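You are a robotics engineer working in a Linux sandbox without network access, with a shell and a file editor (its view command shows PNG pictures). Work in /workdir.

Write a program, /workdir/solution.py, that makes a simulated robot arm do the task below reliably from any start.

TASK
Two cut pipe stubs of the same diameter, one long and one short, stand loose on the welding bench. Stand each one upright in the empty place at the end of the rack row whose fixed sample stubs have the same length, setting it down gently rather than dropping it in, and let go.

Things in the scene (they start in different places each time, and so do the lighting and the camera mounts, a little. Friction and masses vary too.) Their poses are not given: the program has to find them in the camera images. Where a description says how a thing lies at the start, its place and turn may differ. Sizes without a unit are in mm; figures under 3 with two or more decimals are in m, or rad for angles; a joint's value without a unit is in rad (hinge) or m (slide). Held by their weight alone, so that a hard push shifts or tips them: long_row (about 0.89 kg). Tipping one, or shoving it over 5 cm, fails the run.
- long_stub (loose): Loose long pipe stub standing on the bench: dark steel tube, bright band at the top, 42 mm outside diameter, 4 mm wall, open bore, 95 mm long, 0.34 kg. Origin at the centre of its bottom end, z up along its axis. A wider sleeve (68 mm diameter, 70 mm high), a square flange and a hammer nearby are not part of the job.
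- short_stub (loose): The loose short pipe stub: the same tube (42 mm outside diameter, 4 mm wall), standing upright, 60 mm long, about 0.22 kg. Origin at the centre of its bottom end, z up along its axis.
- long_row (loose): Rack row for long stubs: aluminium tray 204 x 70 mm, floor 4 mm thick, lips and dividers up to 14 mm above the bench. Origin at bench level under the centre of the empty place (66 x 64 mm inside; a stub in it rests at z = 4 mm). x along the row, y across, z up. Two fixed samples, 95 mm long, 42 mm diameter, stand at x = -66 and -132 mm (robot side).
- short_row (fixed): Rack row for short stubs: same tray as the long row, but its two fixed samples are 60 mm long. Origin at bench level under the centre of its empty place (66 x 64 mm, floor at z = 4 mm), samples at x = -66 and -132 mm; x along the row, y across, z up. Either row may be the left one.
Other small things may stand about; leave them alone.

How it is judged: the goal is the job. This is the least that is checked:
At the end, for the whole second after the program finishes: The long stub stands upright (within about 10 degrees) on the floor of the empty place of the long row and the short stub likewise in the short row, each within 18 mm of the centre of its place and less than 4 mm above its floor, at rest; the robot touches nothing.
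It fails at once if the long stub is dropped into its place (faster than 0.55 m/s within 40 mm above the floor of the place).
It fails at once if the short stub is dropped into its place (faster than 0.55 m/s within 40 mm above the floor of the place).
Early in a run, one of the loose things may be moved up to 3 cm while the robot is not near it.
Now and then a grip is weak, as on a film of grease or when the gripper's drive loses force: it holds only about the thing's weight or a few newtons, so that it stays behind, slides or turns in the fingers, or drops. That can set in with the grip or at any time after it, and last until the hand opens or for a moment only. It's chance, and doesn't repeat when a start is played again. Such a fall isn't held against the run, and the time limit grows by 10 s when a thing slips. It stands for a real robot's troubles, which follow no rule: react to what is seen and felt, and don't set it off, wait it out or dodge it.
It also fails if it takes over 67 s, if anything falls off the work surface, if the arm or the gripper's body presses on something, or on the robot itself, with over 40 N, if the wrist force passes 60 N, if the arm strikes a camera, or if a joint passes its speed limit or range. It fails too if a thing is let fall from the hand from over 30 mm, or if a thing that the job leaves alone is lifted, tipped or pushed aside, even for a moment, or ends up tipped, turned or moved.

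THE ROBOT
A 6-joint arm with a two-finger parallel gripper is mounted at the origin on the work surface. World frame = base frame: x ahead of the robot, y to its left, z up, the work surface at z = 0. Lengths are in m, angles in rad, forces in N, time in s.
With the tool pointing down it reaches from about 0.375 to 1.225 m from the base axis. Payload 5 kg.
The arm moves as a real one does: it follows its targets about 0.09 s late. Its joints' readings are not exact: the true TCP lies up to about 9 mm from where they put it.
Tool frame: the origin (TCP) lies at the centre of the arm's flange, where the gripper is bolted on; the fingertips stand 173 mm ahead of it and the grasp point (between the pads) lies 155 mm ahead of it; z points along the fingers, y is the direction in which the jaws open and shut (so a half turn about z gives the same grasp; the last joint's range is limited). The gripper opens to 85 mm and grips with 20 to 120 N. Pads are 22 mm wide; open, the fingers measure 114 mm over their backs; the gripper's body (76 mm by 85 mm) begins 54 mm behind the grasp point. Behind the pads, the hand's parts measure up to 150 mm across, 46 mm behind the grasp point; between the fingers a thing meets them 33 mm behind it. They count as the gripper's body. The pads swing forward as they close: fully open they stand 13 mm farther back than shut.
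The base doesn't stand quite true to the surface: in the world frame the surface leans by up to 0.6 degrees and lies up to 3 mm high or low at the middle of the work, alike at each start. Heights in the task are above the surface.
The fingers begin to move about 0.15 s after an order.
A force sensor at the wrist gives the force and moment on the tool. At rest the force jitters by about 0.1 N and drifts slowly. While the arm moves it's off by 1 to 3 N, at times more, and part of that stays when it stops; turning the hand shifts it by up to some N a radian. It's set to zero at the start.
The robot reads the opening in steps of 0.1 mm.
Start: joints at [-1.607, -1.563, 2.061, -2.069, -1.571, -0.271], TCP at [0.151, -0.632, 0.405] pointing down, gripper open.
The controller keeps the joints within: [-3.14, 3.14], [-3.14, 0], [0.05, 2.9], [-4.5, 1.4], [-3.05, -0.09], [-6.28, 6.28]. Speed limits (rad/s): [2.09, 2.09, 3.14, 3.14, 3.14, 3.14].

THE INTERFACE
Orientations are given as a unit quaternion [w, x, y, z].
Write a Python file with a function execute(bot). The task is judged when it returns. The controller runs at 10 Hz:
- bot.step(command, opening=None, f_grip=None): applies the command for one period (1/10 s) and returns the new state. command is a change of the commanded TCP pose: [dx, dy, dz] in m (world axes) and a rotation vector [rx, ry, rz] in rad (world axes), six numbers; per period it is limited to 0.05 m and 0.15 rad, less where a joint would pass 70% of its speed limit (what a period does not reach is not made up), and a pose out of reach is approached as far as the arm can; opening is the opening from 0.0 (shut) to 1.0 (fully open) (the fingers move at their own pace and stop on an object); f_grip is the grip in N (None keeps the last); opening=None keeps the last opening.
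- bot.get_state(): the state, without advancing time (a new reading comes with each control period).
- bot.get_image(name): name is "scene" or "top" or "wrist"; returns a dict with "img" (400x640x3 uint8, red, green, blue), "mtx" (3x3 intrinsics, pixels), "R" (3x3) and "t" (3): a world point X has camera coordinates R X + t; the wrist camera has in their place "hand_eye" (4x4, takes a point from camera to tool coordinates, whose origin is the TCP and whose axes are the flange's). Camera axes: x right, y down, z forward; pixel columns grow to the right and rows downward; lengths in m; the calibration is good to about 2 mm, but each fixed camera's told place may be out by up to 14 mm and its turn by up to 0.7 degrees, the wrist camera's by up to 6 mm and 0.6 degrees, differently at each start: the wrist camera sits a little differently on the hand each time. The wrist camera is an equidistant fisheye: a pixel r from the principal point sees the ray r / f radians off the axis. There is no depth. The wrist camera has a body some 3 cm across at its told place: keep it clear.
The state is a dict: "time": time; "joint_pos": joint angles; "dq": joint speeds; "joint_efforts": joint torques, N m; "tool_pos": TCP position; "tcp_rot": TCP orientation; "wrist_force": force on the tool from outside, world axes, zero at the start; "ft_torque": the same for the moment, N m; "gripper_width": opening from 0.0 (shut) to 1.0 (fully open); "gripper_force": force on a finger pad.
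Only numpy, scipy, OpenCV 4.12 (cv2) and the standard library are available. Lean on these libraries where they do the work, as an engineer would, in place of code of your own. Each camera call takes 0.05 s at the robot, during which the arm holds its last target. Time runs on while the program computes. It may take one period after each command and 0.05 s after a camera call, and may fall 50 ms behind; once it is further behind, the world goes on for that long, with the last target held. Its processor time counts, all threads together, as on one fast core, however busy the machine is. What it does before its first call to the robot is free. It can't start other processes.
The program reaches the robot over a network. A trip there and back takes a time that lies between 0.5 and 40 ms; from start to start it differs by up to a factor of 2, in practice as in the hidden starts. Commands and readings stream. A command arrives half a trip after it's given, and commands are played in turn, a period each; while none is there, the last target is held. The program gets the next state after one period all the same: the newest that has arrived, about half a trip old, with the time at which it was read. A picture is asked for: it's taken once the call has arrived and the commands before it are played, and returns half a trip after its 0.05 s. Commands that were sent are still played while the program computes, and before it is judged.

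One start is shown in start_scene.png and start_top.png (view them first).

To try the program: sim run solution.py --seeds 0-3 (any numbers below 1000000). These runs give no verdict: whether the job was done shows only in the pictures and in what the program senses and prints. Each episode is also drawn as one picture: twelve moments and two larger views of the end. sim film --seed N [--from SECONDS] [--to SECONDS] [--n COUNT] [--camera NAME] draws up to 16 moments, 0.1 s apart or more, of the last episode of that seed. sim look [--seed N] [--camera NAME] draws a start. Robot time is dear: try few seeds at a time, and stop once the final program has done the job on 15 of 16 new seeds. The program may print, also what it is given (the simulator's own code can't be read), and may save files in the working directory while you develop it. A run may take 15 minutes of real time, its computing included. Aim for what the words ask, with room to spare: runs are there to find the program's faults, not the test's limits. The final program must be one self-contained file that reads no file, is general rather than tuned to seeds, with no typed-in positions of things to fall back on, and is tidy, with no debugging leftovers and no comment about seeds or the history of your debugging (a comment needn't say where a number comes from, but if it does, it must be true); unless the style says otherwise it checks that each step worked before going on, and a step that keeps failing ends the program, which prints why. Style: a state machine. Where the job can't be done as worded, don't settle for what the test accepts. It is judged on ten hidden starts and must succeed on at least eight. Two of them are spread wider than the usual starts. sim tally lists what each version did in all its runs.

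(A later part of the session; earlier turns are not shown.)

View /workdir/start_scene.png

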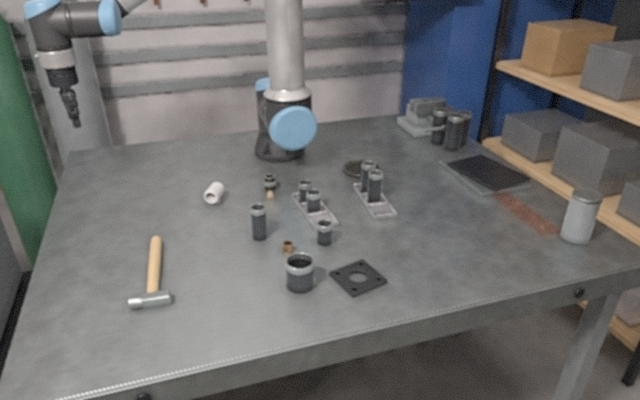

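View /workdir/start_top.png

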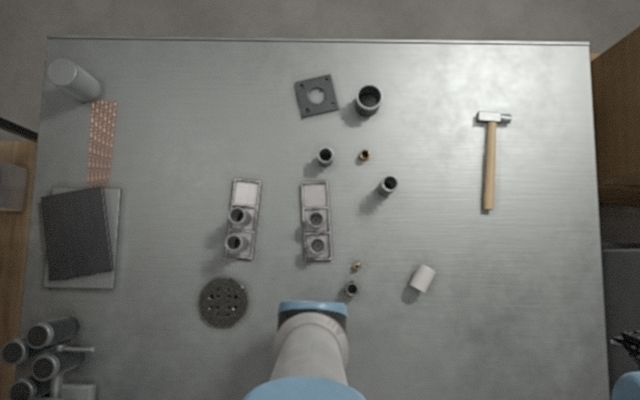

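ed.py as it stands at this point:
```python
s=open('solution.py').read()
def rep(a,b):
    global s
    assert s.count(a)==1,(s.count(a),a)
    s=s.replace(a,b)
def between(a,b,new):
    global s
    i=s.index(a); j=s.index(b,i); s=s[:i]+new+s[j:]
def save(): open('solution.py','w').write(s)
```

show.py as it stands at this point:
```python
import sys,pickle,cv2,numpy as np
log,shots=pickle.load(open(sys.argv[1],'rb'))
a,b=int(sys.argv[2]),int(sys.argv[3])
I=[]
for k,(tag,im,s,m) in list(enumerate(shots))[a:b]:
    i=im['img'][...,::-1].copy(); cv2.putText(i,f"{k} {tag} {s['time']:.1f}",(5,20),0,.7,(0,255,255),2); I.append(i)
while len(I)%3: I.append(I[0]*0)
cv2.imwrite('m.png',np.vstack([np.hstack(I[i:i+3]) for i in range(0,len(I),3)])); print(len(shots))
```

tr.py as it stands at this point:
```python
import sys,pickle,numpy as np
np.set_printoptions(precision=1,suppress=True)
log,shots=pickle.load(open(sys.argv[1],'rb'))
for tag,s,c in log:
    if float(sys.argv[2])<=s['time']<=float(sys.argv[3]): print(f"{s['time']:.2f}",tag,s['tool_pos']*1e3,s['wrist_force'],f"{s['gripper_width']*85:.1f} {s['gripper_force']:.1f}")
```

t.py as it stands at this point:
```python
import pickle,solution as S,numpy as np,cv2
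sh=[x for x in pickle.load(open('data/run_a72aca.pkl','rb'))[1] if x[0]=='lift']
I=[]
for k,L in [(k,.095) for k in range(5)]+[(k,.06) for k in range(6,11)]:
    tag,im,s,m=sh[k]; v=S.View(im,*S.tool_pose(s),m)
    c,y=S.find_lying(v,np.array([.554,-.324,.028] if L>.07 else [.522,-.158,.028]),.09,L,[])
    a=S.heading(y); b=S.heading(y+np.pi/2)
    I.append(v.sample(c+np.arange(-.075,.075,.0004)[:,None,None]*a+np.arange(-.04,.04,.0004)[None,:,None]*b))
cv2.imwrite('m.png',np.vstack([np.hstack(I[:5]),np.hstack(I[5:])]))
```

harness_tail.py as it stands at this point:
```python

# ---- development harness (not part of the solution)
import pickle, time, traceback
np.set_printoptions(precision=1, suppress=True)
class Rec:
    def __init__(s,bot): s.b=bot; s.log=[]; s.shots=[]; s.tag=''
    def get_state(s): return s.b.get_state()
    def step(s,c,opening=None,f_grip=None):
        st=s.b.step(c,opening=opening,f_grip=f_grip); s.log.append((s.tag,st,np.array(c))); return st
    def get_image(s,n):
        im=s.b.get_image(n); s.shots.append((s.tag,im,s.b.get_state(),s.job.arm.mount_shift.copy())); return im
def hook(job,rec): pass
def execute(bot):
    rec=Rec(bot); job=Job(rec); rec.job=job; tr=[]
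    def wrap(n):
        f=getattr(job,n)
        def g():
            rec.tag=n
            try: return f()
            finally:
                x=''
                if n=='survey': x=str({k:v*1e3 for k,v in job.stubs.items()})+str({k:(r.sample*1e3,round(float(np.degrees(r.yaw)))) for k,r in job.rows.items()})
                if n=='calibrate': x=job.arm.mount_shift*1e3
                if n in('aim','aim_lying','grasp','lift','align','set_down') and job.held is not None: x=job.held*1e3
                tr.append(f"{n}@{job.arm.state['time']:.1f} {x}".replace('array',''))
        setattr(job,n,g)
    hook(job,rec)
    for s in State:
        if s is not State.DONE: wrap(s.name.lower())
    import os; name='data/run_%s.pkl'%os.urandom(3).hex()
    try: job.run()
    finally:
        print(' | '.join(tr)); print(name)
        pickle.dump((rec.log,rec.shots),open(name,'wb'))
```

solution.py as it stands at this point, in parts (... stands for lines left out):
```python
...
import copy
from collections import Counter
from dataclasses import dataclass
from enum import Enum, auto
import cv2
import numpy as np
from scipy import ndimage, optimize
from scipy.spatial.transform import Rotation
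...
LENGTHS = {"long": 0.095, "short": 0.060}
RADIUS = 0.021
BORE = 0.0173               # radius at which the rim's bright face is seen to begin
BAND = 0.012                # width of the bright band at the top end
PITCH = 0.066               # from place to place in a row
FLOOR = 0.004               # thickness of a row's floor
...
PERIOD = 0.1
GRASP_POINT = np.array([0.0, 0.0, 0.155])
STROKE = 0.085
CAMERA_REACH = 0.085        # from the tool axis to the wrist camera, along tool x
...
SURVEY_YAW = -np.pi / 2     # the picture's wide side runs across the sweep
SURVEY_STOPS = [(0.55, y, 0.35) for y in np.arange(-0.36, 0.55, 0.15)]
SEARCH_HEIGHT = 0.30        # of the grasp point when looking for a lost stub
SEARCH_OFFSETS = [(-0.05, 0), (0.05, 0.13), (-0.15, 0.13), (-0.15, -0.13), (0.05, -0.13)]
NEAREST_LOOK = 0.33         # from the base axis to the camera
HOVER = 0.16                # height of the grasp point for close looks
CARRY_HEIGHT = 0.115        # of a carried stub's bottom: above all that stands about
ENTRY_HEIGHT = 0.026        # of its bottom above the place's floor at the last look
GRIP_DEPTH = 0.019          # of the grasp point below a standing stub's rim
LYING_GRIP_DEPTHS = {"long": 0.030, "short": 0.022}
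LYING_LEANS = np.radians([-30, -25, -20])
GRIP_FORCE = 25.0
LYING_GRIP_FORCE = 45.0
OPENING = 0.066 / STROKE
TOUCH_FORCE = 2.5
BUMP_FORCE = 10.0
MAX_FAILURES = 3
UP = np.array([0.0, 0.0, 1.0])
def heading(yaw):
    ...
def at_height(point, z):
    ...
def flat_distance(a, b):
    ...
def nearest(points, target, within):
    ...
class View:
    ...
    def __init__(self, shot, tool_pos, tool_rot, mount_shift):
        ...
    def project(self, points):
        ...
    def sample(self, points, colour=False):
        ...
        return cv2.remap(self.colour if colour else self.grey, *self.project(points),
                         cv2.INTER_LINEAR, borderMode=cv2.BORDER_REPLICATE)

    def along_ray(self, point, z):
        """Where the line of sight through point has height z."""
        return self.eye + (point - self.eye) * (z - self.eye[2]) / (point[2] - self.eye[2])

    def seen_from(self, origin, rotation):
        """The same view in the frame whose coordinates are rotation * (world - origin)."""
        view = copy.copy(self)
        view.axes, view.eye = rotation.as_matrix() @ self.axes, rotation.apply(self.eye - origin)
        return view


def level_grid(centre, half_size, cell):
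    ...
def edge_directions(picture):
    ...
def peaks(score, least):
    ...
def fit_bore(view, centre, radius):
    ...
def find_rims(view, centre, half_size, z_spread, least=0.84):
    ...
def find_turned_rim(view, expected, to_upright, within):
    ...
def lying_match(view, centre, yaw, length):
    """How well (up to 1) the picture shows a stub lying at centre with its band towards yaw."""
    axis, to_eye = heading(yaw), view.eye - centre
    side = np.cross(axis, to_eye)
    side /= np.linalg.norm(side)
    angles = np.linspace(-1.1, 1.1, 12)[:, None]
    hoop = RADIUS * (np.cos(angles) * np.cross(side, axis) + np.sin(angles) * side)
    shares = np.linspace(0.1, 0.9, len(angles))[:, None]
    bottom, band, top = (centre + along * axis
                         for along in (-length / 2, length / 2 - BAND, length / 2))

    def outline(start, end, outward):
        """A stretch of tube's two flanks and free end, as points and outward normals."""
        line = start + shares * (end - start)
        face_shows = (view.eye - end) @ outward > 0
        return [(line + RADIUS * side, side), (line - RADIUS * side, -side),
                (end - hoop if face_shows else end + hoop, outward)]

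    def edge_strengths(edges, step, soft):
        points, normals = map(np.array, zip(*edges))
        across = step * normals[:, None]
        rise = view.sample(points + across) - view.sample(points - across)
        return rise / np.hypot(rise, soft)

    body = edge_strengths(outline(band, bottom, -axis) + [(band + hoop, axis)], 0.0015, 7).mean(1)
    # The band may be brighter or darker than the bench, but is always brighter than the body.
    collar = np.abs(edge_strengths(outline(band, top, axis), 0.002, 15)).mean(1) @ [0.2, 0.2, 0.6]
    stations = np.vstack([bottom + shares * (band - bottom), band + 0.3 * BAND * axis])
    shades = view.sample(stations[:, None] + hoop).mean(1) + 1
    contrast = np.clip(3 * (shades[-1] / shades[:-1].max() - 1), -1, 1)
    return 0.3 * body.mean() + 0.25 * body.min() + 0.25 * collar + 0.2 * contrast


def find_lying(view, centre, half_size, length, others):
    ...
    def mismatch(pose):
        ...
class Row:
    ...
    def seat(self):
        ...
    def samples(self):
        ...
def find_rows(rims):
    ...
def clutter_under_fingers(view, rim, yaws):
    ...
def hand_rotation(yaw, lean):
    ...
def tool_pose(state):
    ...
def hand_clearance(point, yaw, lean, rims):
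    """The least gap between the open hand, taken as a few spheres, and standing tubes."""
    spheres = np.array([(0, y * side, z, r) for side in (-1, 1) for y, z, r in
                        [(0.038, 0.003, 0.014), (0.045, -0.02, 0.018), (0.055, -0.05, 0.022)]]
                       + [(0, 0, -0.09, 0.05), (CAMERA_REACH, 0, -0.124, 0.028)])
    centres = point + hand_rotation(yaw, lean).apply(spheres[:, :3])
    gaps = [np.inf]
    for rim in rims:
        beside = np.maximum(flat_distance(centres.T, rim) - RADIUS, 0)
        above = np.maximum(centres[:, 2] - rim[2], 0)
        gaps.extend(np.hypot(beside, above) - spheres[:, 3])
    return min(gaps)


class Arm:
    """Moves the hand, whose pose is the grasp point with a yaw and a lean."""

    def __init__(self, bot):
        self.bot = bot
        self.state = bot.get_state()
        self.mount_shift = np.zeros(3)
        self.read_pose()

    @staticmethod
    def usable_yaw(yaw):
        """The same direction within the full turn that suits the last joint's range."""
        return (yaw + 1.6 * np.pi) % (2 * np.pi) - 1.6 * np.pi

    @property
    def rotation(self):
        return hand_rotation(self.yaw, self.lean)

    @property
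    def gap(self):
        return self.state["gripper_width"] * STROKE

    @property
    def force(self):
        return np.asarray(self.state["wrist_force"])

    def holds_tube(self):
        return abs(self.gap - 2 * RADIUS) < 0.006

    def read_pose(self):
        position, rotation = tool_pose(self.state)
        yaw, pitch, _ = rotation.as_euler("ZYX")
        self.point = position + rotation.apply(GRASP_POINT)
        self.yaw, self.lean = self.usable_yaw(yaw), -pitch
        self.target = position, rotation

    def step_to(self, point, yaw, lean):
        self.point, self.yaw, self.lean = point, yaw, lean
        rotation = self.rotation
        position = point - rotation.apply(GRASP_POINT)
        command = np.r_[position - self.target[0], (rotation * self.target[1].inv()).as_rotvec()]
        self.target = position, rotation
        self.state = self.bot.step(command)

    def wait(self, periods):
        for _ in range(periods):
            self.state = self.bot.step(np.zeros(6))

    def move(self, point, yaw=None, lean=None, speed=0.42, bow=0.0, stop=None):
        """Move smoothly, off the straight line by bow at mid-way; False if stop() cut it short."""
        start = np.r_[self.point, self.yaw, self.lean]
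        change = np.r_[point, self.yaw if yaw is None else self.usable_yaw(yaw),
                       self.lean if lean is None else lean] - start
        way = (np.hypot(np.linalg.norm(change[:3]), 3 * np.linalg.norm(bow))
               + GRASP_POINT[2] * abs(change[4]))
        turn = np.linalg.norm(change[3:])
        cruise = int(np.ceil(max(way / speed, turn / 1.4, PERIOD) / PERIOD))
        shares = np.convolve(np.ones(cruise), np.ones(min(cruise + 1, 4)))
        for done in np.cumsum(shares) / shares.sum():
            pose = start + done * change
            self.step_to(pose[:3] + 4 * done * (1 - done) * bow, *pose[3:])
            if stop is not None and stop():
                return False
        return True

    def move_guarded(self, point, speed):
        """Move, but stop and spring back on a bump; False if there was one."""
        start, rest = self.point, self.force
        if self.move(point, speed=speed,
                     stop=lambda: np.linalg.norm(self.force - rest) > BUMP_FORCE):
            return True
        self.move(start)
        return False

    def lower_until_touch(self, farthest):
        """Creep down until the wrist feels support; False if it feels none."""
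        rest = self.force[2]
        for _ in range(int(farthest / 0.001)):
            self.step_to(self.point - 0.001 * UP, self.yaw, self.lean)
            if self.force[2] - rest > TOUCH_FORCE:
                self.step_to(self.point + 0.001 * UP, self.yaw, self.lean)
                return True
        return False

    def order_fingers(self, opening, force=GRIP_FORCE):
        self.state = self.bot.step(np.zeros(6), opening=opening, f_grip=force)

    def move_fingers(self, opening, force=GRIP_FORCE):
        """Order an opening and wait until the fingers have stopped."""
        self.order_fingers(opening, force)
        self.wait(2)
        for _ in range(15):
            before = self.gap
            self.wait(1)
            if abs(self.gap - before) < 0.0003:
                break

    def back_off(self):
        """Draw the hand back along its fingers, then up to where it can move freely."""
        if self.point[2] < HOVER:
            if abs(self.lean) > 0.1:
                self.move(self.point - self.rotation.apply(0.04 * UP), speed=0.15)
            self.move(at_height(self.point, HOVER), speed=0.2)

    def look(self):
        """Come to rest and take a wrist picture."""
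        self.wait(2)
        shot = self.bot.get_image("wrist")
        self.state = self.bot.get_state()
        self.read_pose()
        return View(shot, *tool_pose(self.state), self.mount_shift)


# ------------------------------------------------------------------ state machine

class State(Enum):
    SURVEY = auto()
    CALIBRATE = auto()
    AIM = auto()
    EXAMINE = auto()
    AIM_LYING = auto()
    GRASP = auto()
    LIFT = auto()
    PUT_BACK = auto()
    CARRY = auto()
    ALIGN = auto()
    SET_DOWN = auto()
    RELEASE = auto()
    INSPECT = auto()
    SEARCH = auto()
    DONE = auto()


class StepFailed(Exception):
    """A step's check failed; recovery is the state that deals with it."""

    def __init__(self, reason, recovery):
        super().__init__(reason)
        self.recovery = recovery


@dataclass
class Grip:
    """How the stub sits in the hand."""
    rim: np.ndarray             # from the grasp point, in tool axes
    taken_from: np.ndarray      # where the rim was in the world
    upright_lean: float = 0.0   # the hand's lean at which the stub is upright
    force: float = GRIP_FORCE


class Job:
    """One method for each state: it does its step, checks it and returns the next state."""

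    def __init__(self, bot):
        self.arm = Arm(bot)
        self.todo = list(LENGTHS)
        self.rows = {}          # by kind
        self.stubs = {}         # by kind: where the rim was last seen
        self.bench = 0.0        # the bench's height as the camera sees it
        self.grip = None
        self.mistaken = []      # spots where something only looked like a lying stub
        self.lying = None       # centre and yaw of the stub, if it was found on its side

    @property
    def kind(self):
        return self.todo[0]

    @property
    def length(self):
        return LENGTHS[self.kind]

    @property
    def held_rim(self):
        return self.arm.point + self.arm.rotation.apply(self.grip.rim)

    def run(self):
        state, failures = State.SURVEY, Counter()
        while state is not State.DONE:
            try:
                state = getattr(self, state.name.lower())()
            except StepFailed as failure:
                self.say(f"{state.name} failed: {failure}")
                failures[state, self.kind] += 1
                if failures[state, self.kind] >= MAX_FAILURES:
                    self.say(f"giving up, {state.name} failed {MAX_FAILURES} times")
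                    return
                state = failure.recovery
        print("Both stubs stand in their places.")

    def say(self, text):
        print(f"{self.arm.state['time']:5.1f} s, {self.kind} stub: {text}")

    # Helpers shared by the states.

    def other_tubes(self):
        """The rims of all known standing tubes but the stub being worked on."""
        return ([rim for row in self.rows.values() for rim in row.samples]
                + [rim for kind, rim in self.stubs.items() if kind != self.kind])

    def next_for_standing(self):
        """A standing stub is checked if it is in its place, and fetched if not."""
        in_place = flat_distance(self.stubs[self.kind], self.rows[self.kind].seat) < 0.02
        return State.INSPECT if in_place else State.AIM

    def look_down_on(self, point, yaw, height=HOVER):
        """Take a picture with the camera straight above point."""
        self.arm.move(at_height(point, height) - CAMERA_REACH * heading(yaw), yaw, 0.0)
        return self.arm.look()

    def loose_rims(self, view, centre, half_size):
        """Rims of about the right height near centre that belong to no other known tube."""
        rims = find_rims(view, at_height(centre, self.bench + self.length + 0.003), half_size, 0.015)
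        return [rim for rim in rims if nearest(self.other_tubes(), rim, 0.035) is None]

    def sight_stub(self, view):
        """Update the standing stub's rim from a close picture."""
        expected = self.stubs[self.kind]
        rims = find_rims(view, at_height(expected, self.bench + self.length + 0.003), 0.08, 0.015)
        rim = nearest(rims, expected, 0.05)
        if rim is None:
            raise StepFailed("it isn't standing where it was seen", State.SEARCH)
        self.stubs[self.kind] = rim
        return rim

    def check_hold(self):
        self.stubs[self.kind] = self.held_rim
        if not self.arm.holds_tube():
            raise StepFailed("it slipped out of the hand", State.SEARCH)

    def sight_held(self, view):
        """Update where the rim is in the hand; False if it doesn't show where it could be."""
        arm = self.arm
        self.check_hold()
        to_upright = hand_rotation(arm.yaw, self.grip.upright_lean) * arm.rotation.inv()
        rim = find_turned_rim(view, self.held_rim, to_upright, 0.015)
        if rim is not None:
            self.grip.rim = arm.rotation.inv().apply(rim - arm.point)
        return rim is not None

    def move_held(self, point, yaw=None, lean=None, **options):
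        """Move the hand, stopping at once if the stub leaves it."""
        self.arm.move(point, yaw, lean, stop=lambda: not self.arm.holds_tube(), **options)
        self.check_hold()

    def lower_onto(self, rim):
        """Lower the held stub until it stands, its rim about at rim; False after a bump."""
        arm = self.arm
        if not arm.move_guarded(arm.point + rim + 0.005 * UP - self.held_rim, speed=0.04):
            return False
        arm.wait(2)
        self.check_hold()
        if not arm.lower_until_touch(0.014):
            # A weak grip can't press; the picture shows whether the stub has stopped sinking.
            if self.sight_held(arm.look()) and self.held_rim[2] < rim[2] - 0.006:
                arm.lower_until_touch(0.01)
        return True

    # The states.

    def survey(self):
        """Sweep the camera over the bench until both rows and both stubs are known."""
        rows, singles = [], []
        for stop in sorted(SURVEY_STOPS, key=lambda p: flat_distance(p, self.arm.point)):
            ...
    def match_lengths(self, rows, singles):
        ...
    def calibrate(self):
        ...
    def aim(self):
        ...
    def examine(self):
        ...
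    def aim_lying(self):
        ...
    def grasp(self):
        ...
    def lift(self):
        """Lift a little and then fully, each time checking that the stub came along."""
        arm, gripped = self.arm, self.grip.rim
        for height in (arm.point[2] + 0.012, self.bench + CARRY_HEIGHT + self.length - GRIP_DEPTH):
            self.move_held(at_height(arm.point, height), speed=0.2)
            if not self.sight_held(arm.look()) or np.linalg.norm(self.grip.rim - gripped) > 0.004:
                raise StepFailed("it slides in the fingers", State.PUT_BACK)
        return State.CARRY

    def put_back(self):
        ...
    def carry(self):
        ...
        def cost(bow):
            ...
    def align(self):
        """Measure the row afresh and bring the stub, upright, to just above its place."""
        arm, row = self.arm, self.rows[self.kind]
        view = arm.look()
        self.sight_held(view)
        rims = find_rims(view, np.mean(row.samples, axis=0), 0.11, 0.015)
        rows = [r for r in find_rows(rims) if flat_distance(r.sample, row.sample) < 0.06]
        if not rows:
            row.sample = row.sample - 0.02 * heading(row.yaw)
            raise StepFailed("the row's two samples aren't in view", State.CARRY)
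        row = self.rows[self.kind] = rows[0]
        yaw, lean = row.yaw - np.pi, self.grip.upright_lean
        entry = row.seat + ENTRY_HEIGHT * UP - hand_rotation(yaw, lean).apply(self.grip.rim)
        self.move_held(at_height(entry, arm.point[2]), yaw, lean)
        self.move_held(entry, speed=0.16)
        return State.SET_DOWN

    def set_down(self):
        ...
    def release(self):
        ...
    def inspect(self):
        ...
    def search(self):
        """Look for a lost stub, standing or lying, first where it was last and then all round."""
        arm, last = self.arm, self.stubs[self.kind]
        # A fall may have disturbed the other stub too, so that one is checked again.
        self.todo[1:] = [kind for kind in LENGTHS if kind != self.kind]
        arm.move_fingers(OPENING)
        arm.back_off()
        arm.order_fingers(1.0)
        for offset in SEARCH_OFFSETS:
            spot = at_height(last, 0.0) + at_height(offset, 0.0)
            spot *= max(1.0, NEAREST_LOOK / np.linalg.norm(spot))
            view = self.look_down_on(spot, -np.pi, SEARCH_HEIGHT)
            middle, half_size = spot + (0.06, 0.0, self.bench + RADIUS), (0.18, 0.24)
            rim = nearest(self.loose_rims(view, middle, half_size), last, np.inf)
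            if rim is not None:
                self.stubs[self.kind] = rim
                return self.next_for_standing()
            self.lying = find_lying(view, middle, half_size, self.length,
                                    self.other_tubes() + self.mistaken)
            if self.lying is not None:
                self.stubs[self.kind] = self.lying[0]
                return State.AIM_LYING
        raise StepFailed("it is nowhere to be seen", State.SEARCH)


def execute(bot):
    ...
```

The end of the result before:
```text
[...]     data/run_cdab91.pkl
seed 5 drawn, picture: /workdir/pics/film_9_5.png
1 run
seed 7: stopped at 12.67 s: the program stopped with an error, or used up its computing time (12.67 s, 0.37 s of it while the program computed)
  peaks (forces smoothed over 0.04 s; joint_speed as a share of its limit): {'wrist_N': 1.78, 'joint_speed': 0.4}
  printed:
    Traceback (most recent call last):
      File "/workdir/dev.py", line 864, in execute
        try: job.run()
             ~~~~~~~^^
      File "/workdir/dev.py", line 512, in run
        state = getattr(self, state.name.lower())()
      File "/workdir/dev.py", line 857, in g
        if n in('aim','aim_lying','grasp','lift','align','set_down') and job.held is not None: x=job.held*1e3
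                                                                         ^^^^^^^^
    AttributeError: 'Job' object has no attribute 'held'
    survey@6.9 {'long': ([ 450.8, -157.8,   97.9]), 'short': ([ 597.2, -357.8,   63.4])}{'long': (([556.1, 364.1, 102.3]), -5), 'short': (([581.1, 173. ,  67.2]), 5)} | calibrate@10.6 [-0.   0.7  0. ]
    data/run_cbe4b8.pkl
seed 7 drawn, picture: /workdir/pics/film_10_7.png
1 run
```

```bash
cd /workdir; wc -l solution.py; sed -i 's/job.held is not None: x=job.held\*1e3/job.grip is not None: x=job.grip.rim*1e3/' harness_tail.py
cat > t.py <<'E'
import pickle,numpy as np,types,sys
np.set_printoptions(precision=2,suppress=True)
S=types.ModuleType('S'); sys.modules['S']=S
exec(open('solution.py').read().replace("    return 0.3 * body.mean()","    LOG.append((0.3 * body.mean() + 0.25 * body.min() + 0.25 * collar + 0.2 * contrast,yaw,body,collar,contrast))\n    return 0.3 * body.mean()"),S.__dict__)
sh=[x for x in pickle.load(open('data/run_a72aca.pkl','rb'))[1] if x[0]=='lift']
V=[S.View(im,*S.tool_pose(s),m) for t,im,s,m in sh]
for k,L in [(k,.095) for k in range(5)]+[(k,.06) for k in range(6,11)]:
    S.LOG=[]
    c,y=S.find_lying(V[k],np.array([.554,-.324,.028] if L>.07 else [.522,-.158,.028]),.06,L,[])
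    for sg in (1,-1):
        b=max((l for l in S.LOG if sg*np.cos(l[1]-y)>0),key=lambda l:l[0]); print(k,np.r_[b[0],b[2],b[3],b[4]],end=' ')
    print()
    if k in(4,10):
        a=S.heading(y); print(S.find_turned_rim(V[k+1],c+L/2*a,S.Rotation.from_rotvec(np.pi/2*np.cross(a,S.UP)),.025)*1e3,(c+L/2*a)*1e3)
E
python3 t.py
```

```text
833 solution.py
0 [0.92 0.97 0.99 0.99 0.97 0.74 1.  ] 0 [0.8  0.99 0.97 0.97 0.99 0.24 1.  ] 
1 [0.84 0.97 0.97 0.98 0.97 0.41 1.  ] 1 [0.8  0.97 0.95 0.97 0.98 0.3  1.  ] 
2 [0.92 0.97 0.98 0.99 0.97 0.72 1.  ] 2 [0.79 0.98 0.95 0.96 0.97 0.25 1.  ] 
3 [0.79 0.79 0.95 0.94 0.9  0.48 1.  ] 3 [0.71 0.97 0.77 0.94 0.94 0.19 1.  ] 
4 [0.85 0.98 0.98 0.97 0.97 0.47 1.  ] 4 [0.81 0.98 0.96 0.97 0.98 0.29 1.  ] 
[ 593.26 -296.75   30.  ] [ 592.11 -297.29   28.  ]
6 [0.93 0.97 0.95 0.95 0.98 0.81 1.  ] 6 [0.78 0.95 0.98 0.98 0.94 0.24 1.  ] 
7 [0.86 0.97 0.96 0.97 0.98 0.53 1.  ] 7 [0.61 0.89 0.97 0.33 0.95 0.38 1.  ] 
8 [0.93 0.98 0.95 0.95 0.96 0.83 1.  ] 8 [0.78 0.95 0.97 0.98 0.94 0.24 1.  ] 
9 [0.87 0.89 0.87 0.93 0.97 0.7  1.  ] 9 [0.73 0.88 0.89 0.91 0.89 0.2  1.  ] 
10 [0.94 0.98 0.95 0.95 0.99 0.84 1.  ] 10 [0.8  0.94 0.96 0.99 0.94 0.3  1.  ] 
[ 494.54 -170.68   25.7 ] [ 495.06 -171.09   28.  ]
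```

```bash
cd /workdir; python3 - <<'E'
from ed import *
rep("        return rise / np.hypot(rise, soft)","        rise = ndimage.uniform_filter1d(rise, 3)\n        return rise / np.hypot(rise, soft)")
save()
E
python3 t.py | cut -c1-100
(cat solution.py harness_tail.py hook_lay.py; echo "KINDS=['long']") > dev.py; sim run dev.py --seeds 5
```

```text
0 [0.93 0.98 0.98 0.99 0.97 0.75 1.  ] 0 [0.8  0.97 0.96 0.97 0.99 0.27 1.  ] 
1 [0.84 0.97 0.97 0.98 0.97 0.41 1.  ] 1 [0.81 0.97 0.95 0.98 0.98 0.31 1.  ] 
2 [0.92 0.97 0.98 0.99 0.97 0.72 1.  ] 2 [0.8  0.97 0.96 0.97 0.98 0.26 1.  ] 
3 [0.79 0.81 0.94 0.97 0.93 0.47 1.  ] 3 [0.72 0.96 0.8  0.94 0.97 0.17 1.  ] 
4 [0.85 0.98 0.99 0.99 0.97 0.46 1.  ] 4 [0.81 0.98 0.97 0.97 0.99 0.28 1.  ] 
[ 593.25 -296.78   29.93] [ 592.06 -297.16   28.  ]
6 [0.92 0.97 0.96 0.96 0.97 0.77 1.  ] 6 [0.79 0.93 0.92 0.98 0.92 0.3  1.  ] 
7 [0.87 0.96 0.96 0.97 0.96 0.56 1.  ] 7 [0.63 0.89 0.97 0.37 0.96 0.39 1.  ] 
8 [0.93 0.98 0.96 0.96 0.96 0.79 1.  ] 8 [0.78 0.95 0.97 0.98 0.95 0.22 1.  ] 
9 [0.86 0.89 0.87 0.95 0.97 0.66 1.  ] 9 [0.74 0.88 0.88 0.93 0.89 0.19 1.  ] 
10 [0.93 0.96 0.96 0.96 0.98 0.8  1.  ] 10 [0.81 0.96 0.95 0.97 0.96 0.32 1.  ] 
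[ 494.95 -170.33   25.25] [ 494.74 -171.9    28.  ]
seed 5: ran (49.92 s, 0.55 s of it while the program computed)
  peaks (forces smoothed over 0.04 s; joint_speed as a share of its limit): {'wrist_N': 29.22, 'joint_speed': 0.47}
  printed:
    TEST TOPPLE long -4.011910692159554 -0.55
     34.0 s, long stub: placed, 2.4 mm off the place's centre, rim -1.1 mm
     48.6 s, short stub: placed, 0.7 mm off the place's centre, rim -2.0 mm
    Both stubs stand in their places.
    survey@5.9 {'long': ([573.8, -38. ,  96.4]), 'short': ([ 544. , -373.8,   62.4])}{'long': (([429.8, 319.2,  88.3]), -4), 'short': (([473. , 170.1,  61.8]), -8)} | calibrate@8.9 [-4.5 -3.2  0. ] | aim@11.5 [ -0.   0. -19.] | grasp@12.3 [  3.5  -0.7 -19.4] | lift@16.0 [  3.5  -0.7 -19.4] | search@17.8  | aim_lying@22.2 [31.5  0.  -5.5] | grasp@22.9 [ 31.5  -0.5 -11. ] | lift@24.8 [ 31.4  -0.5 -11.1] | carry@26.6  | align@28.9 [ 31.4  -0.3 -11.4] | set_down@30.9 [ 33.   -0.3 -15. ] | release@32.7  | inspect@34.0  | aim@38.7 [ -0.   0. -19.] | grasp@39.5 [  3.8  -0.8 -21. ] | lift@41.1 [  3.6  -0.8 -20.7] | carry@43.2  | align@44.6 [  1.   -0.3 -18.6] | set_down@46.7 [  1.2  -0.4 -18.8] | release@48.1  | inspect@48.6 
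    data/run_331523.pkl
seed 5 drawn, picture: /workdir/pics/film_11_5.png
1 run
```

```bash
cd /workdir; python3 show.py data/run_331523.pkl 8 20; sim film --seed 5 --from 17 --to 33 --n 12; python3 tr.py data/run_331523.pkl 21 23.2;python3 tr.py data/run_331523.pkl 30 31.8
```

View /workdir/m.png

```text
24
picture: /workdir/pics/part_0_5.png
21.06 aim_lying [500.2  51.1 161.8] [ 0.4 -1.1  0.6] 66.0 0.0
21.16 aim_lying [500.1  51.1 160.8] [ 0.6 -0.9  0.5] 66.0 0.0
21.26 aim_lying [500.2  51.1 159.8] [ 0.8 -0.7  0.6] 66.0 0.0
21.36 aim_lying [500.1  51.1 158.8] [ 0.9 -0.4  0.6] 66.0 0.0
21.46 aim_lying [500.1  51.1 157.8] [ 0.7 -0.7  0.3] 66.0 0.0
21.56 aim_lying [500.2  51.1 156.8] [ 0.1 -0.6  0.5] 66.0 0.0
21.66 aim_lying [500.1  51.1 155.8] [ 0.4 -1.1  0.3] 66.0 0.0
21.76 aim_lying [500.1  51.1 154.8] [ 0.5 -1.   0.5] 66.0 0.0
21.86 aim_lying [500.2  51.1 153.9] [-6.3  2.6 15.7] 66.0 7.6
21.96 aim_lying [500.1  51.1 153.7] [-12.1   5.6  26.4] 66.0 13.2
22.06 aim_lying [500.1  51.2 154.7] [ 0.3 -0.9 -0.5] 66.0 0.0
22.16 aim_lying [500.1  51.1 158. ] [ 0.6 -0.5 -0. ] 66.0 0.0
22.26 grasp [500.2  51.1 161.2] [ 0.4 -0.5  1.1] 66.0 0.0
22.36 grasp [500.2  51.1 161.9] [ 0.5 -0.7  0.1] 62.6 0.0
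22.46 grasp [500.2  51.1 161.9] [ 0.6 -0.8  0.3] 48.0 0.0
22.56 grasp [500.3  51.1 162.1] [-0.3 -0.5  6.7] 41.2 44.6
22.66 grasp [500.4  51.1 162.1] [-0.5 -0.5  6.4] 41.2 44.5
22.76 grasp [500.3  51.1 162.1] [-0.4 -0.6  6.6] 41.2 44.5
22.86 grasp [500.3  51.1 162.1] [-0.3 -0.2  6.4] 41.2 44.5
23.02 lift [500.2  51.1 163. ] [ 0.2 -0.6 -3.5] 41.1 45.5
23.12 lift [500.1  51.2 167.9] [ 0.1 -0.8 -2.9] 41.1 45.5
30.09 set_down [635.9 304.1 150.5] [ 2.3 -0.3 -4.1] 41.1 45.6
30.19 set_down [635.4 304.2 147.9] [ 2.3 -0.7 -4.5] 41.1 45.6
30.29 set_down [635.  304.2 146.2] [ 2.3 -0.7 -4.1] 41.1 45.6
30.39 set_down [634.8 304.2 145.4] [ 2.2 -0.6 -4.3] 41.1 45.6
30.49 set_down [634.8 304.2 145.2] [ 2.4 -1.1 -4.3] 41.1 45.6
30.59 set_down [634.9 304.2 145.1] [ 2.4 -0.7 -3.7] 41.1 45.6
30.69 set_down [634.9 304.2 144.2] [ 2.4 -0.7 -4. ] 41.1 45.6
30.79 set_down [634.9 304.2 143.5] [ 2.7  0.3 11.8] 41.1 45.9
30.89 set_down [635.  304.3 143.4] [ 2.  -0.3 16. ] 41.1 45.8
30.99 release [635.  304.3 143.7] [ 1.7 -0.6  6. ] 41.1 45.7
31.09 release [634.9 304.2 143.6] [ 2.4 -0.7 -1.6] 44.7 0.0
31.19 release [634.9 304.2 143.4] [ 2.2 -1.1 -1.6] 59.1 0.0
31.29 release [634.9 304.2 143.4] [ 2.2 -0.9 -1.5] 66.0 0.0
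31.39 release [634.9 304.2 143.4] [ 2.2 -0.9 -1.4] 66.0 0.0
31.49 release [635.4 304.1 143.7] [ 2.1 -1.  -2.2] 66.0 0.0
31.59 release [638.3 303.9 145.4] [ 1.1 -1.3 -2.2] 66.0 0.0
31.69 release [644.2 303.5 148.8] [ 2.2 -1.5 -2.4] 66.0 0.0
31.79 release [652.4 302.9 153.5] [ 2.1 -1.1 -2.2] 66.0 0.0
```

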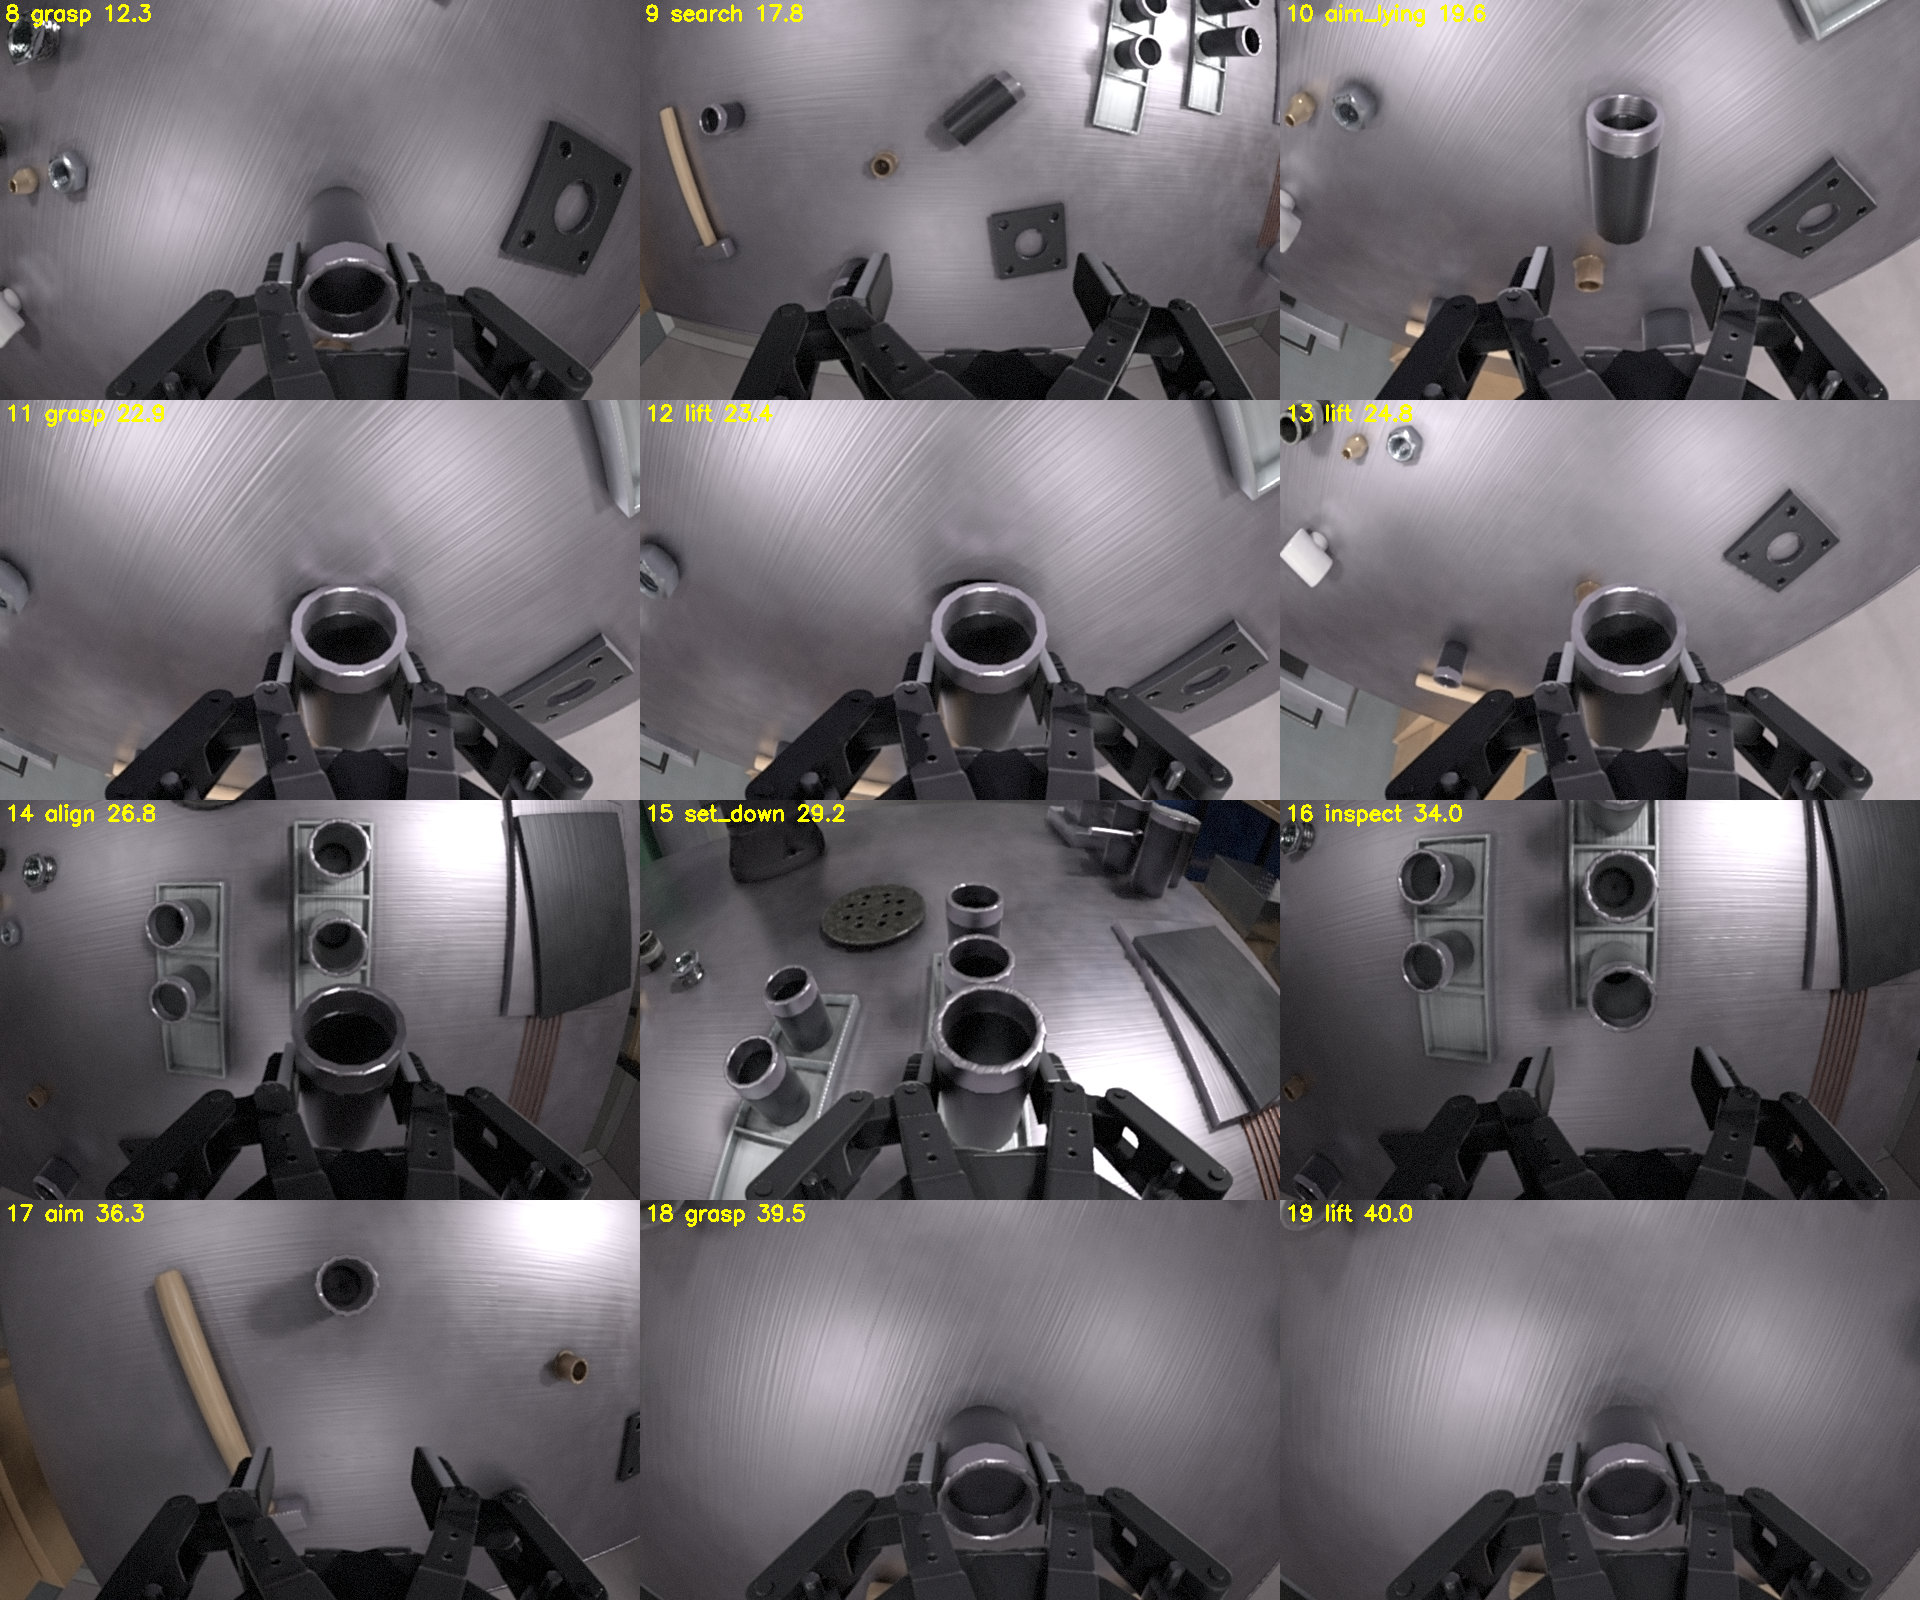

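```bash
cd /workdir; python3 - <<'E'
from ed import *
rep('''self.lying[0]
                return State.AIM_LYING''','''self.lying[0]
                return State.EXAMINE''')
rep('''            if not self.sight_held(arm.look()) or np.linalg.norm(self.grip.rim - gripped) > 0.004:
                raise''','''            view = arm.look()
            carried = arm.point + arm.rotation.apply(gripped)
            if not self.sight_held(view) or view.apart(self.held_rim, carried) > 0.0025:
                raise''')
rep('''    def seen_from(self''','''    def apart(self, a, b):
        """The distance of two points across the line of sight, which is seen best."""
        return np.linalg.norm(np.cross(b - a, a - self.eye)) / np.linalg.norm(a - self.eye)

    def seen_from(self''')
rep("rim + 0.005 * UP - self.held_rim, speed=0.04","rim + 0.008 * UP - self.held_rim, speed=0.04")
between("        if not arm.lower_until_touch(0.014):","    # The states.",'''        # A weak grip can't press and feels no touch, but the stub stands by the end all the same.
        arm.lower_until_touch(0.02)
        return True

''')
save()
E
cat solution.py harness_tail.py > dev.py; sim run dev.py --seeds 7-12
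```

```text
seed 7: ran (20.02 s, 0.23 s of it while the program computed)
  peaks (forces smoothed over 0.04 s; joint_speed as a share of its limit): {'wrist_N': 6.08, 'joint_speed': 0.4}
  printed:
     17.8 s, long stub: ALIGN failed: the row's two samples aren't in view
     18.2 s, long stub: ALIGN failed: the row's two samples aren't in view
     18.7 s, long stub: ALIGN failed: the row's two samples aren't in view
     18.7 s, long stub: giving up, ALIGN failed 3 times
    survey@6.8 {'long': ([ 450.9, -157.8,   98.3]), 'short': ([ 597.2, -357.8,   63.7])}{'long': (([556.1, 364. , 102.1]), -5), 'short': (([581.1, 173. ,  68.2]), 5)} | calibrate@10.5 [0.  0.7 0. ] | aim@12.5 [ -0.   0. -19.] | grasp@13.3 [  1.7   0.7 -19.4] | lift@14.9 [  1.8   0.7 -19.5] | carry@17.5  | align@17.8 [  1.7   0.7 -19.3] | carry@18.0  | align@18.2 [  1.6   0.7 -19.1] | carry@18.4  | align@18.7 [  1.6   0.7 -19.2]
    data/run_2495ef.pkl
seed 8: ran (43.09 s, 0.33 s of it while the program computed)
  peaks (forces smoothed over 0.04 s; joint_speed as a share of its limit): {'wrist_N': 19.69, 'joint_speed': 0.39}
  printed:
     13.8 s, long stub: LIFT failed: it slides in the fingers
     27.0 s, long stub: placed, 0.2 mm off the place's centre, rim +0.6 mm
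     41.8 s, short stub: placed, 0.9 mm off the place's centre, rim +1.7 mm
    Both stubs stand in their places.
    survey@6.9 {'long': ([531.1, -73.1, 101.5]), 'short': ([ 586.9, -348.4,   64.6])}{'long': (([413. , 229. , 100.3]), 4), 'short': (([457.4, 396. ,  58.7]), -3)} | calibrate@10.3 [1. 0. 0.] | aim@12.5 [  0.   0. -19.] | grasp@13.3 [  0.2  -0.6 -17.9] | lift@13.8 [ 2.1 -0.7 -6.7] | put_back@15.7  | aim@17.9 [ -0.   0. -19.] | grasp@18.7 [  0.7  -0.6 -18.6] | lift@20.3 [  0.6  -0.7 -18.5] | carry@21.7  | align@23.1 [  0.3  -0.7 -18.4] | set_down@25.4 [  0.5  -0.7 -18.6] | release@26.6  | inspect@27.0  | aim@31.0 [ -0.   0. -19.] | grasp@31.8 [  0.9  -0.6 -18.8] | lift@33.4 [  0.9  -0.7 -18.9] | carry@36.3  | align@37.6 [ -0.1  -0.7 -17.8] | set_down@39.9 [  0.5  -0.8 -18.5] | release@41.3  | inspect@41.8 
    data/run_5c543c.pkl
seed 9: ran (37.48 s, 0.3 s of it while the program computed)
  peaks (forces smoothed over 0.04 s; joint_speed as a share of its limit): {'wrist_N': 21.5, 'joint_speed': 0.42}
  printed:
     23.0 s, long stub: placed, 0.7 mm off the place's centre, rim -1.2 mm
     36.2 s, short stub: placed, 0.8 mm off the place's centre, rim -1.9 mm
    Both stubs stand in their places.
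    survey@5.9 {'long': ([ 463.1, -318.4,  101.3]), 'short': ([ 423.3, -184.7,   62.4])}{'long': (([474.2, 318.8,  99. ]), 4), 'short': (([486.8, 108.5,  68. ]), 7)} | calibrate@9.6 [-1.  -3.9  0. ] | aim@12.3 [ -0.   0. -19.] | grasp@13.1 [  0.3  -0.1 -18.3] | lift@14.8 [  0.4  -0.2 -18.4] | carry@17.4  | align@18.7 [ -0.3   0.2 -17.7] | set_down@21.3 [ -0.    0.1 -18. ] | release@22.5  | inspect@23.0  | aim@26.5 [ -0.   0. -19.] | grasp@27.3 [ -1.3   0.4 -15.7] | lift@29.0 [ -1.3   0.4 -15.6] | carry@30.4  | align@31.7 [ -0.9   0.3 -16. ] | set_down@34.3 [ -0.7   0.2 -16.1] | release@35.7  | inspect@36.2 
    data/run_0aa40d.pkl
seed 10: ran (36.51 s, 0.28 s of it while the program computed)
  peaks (forces smoothed over 0.04 s; joint_speed as a share of its limit): {'wrist_N': 13.02, 'joint_speed': 0.42}
  printed:
     21.7 s, long stub: placed, 1.1 mm off the place's centre, rim -1.7 mm
     35.2 s, short stub: placed, 1.2 mm off the place's centre, rim -2.1 mm
    Both stubs stand in their places.
    survey@5.9 {'long': ([ 491.1, -340.3,   95.3]), 'short': ([ 682.3, -132.3,   59. ])}{'long': (([547.7, 138.6,  99. ]), -7), 'short': (([512.6, 303.8,  58.8]), 5)} | calibrate@9.6 [3.1 2.8 0. ] | aim@11.9 [ -0.   0. -19.] | grasp@12.7 [ -0.1   0.8 -16.9] | lift@14.3 [ -0.7   0.9 -16.4] | carry@16.3  | align@17.7 [  1.1   0.9 -18.1] | set_down@20.0 [  1.2   0.9 -18.2] | release@21.2  | inspect@21.7  | aim@25.0 [  0.   0. -19.] | grasp@25.8 [  4.2   0.7 -20.6] | lift@27.5 [  4.3   0.7 -20.6] | carry@29.6  | align@30.9 [  1.3   0.7 -18. ] | set_down@33.3 [  1.4   0.7 -18.1] | release@34.7  | inspect@35.2 
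    data/run_e04fd9.pkl
seed 11: ran (34.75 s, 0.18 s of it while the program computed)
  peaks (forces smoothed over 0.04 s; joint_speed as a share of its limit): {'wrist_N': 11.04, 'joint_speed': 0.42}
  printed:
     20.8 s, long stub: placed, 0.2 mm off the place's centre, rim +2.2 mm
     33.4 s, short stub: placed, 0.5 mm off the place's centre, rim +1.6 mm
    Both stubs stand in their places.
    survey@5.7 {'long': ([ 395.3, -250.6,   97.4]), 'short': ([ 472.2, -156.3,   61.6])}{'long': (([596.6,  50.2,  95.8]), -8), 'short': (([600.4, 246.5,  57.5]), -7)} | calibrate@9.3 [ 4.7 -3.5  0. ] | aim@11.4 [  0.   0. -19.] | grasp@12.2 [  0.3  -0.3 -17.1] | lift@13.8 [  0.2  -0.3 -16.9] | carry@15.6  | align@17.0 [  0.1  -0.4 -17. ] | set_down@19.1 [  0.3  -0.4 -17.1] | release@20.3  | inspect@20.8  | aim@23.9 [ -0.   0. -19.] | grasp@24.6 [  0.9  -0.4 -18.5] | lift@26.2 [  1.   -0.4 -18.5] | carry@28.1  | align@29.4 [  0.9  -0.5 -18.4] | set_down@31.6 [  0.8  -0.5 -18.3] | release@33.0  | inspect@33.4 
    data/run_09ec08.pkl
seed 12: ran (38.37 s, 0.28 s of it while the program computed)
  peaks (forces smoothed over 0.04 s; joint_speed as a share of its limit): {'wrist_N': 20.97, 'joint_speed': 0.41}
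  printed:
     22.3 s, long stub: placed, 0.8 mm off the place's centre, rim +0.6 mm
     37.1 s, short stub: placed, 0.5 mm off the place's centre, rim +0.6 mm
    Both stubs stand in their places.
    survey@5.8 {'long': ([ 655.3, -264.4,  101.1]), 'short': ([ 439.6, -362.8,   64.9])}{'long': (([457.2, 312.3, 100.4]), -6), 'short': (([426.8, 152.1,  61.4]), -7)} | calibrate@9.4 [-2.6 -1.   0. ] | aim@12.2 [ -0.   0. -19.] | grasp@13.0 [  2.   -0.2 -19.3] | lift@14.6 [  2.   -0.1 -19.3] | carry@16.9  | align@18.3 [  0.2   0.2 -16.4] | set_down@20.6 [  0.4   0.2 -16.7] | release@21.8  | inspect@22.3  | aim@27.1 [ -0.   0. -19.] | grasp@27.8 [  2.3   0.1 -18.4] | lift@29.5 [  2.4   0.1 -18.5] | carry@31.5  | align@32.8 [  0.7   0.2 -15.8] | set_down@35.2 [  0.9   0.1 -16. ] | release@36.6  | inspect@37.1 
    data/run_280f71.pkl
seed 7 drawn, picture: /workdir/pics/film_17_7.png
seed 8 drawn, picture: /workdir/pics/film_17_8.png
seed 9 drawn, picture: /workdir/pics/film_17_9.png
seed 10 drawn, picture: /workdir/pics/film_17_10.png
seed 11 drawn, picture: /workdir/pics/film_17_11.png
seed 12 drawn, picture: /workdir/pics/film_17_12.png
6 run
```

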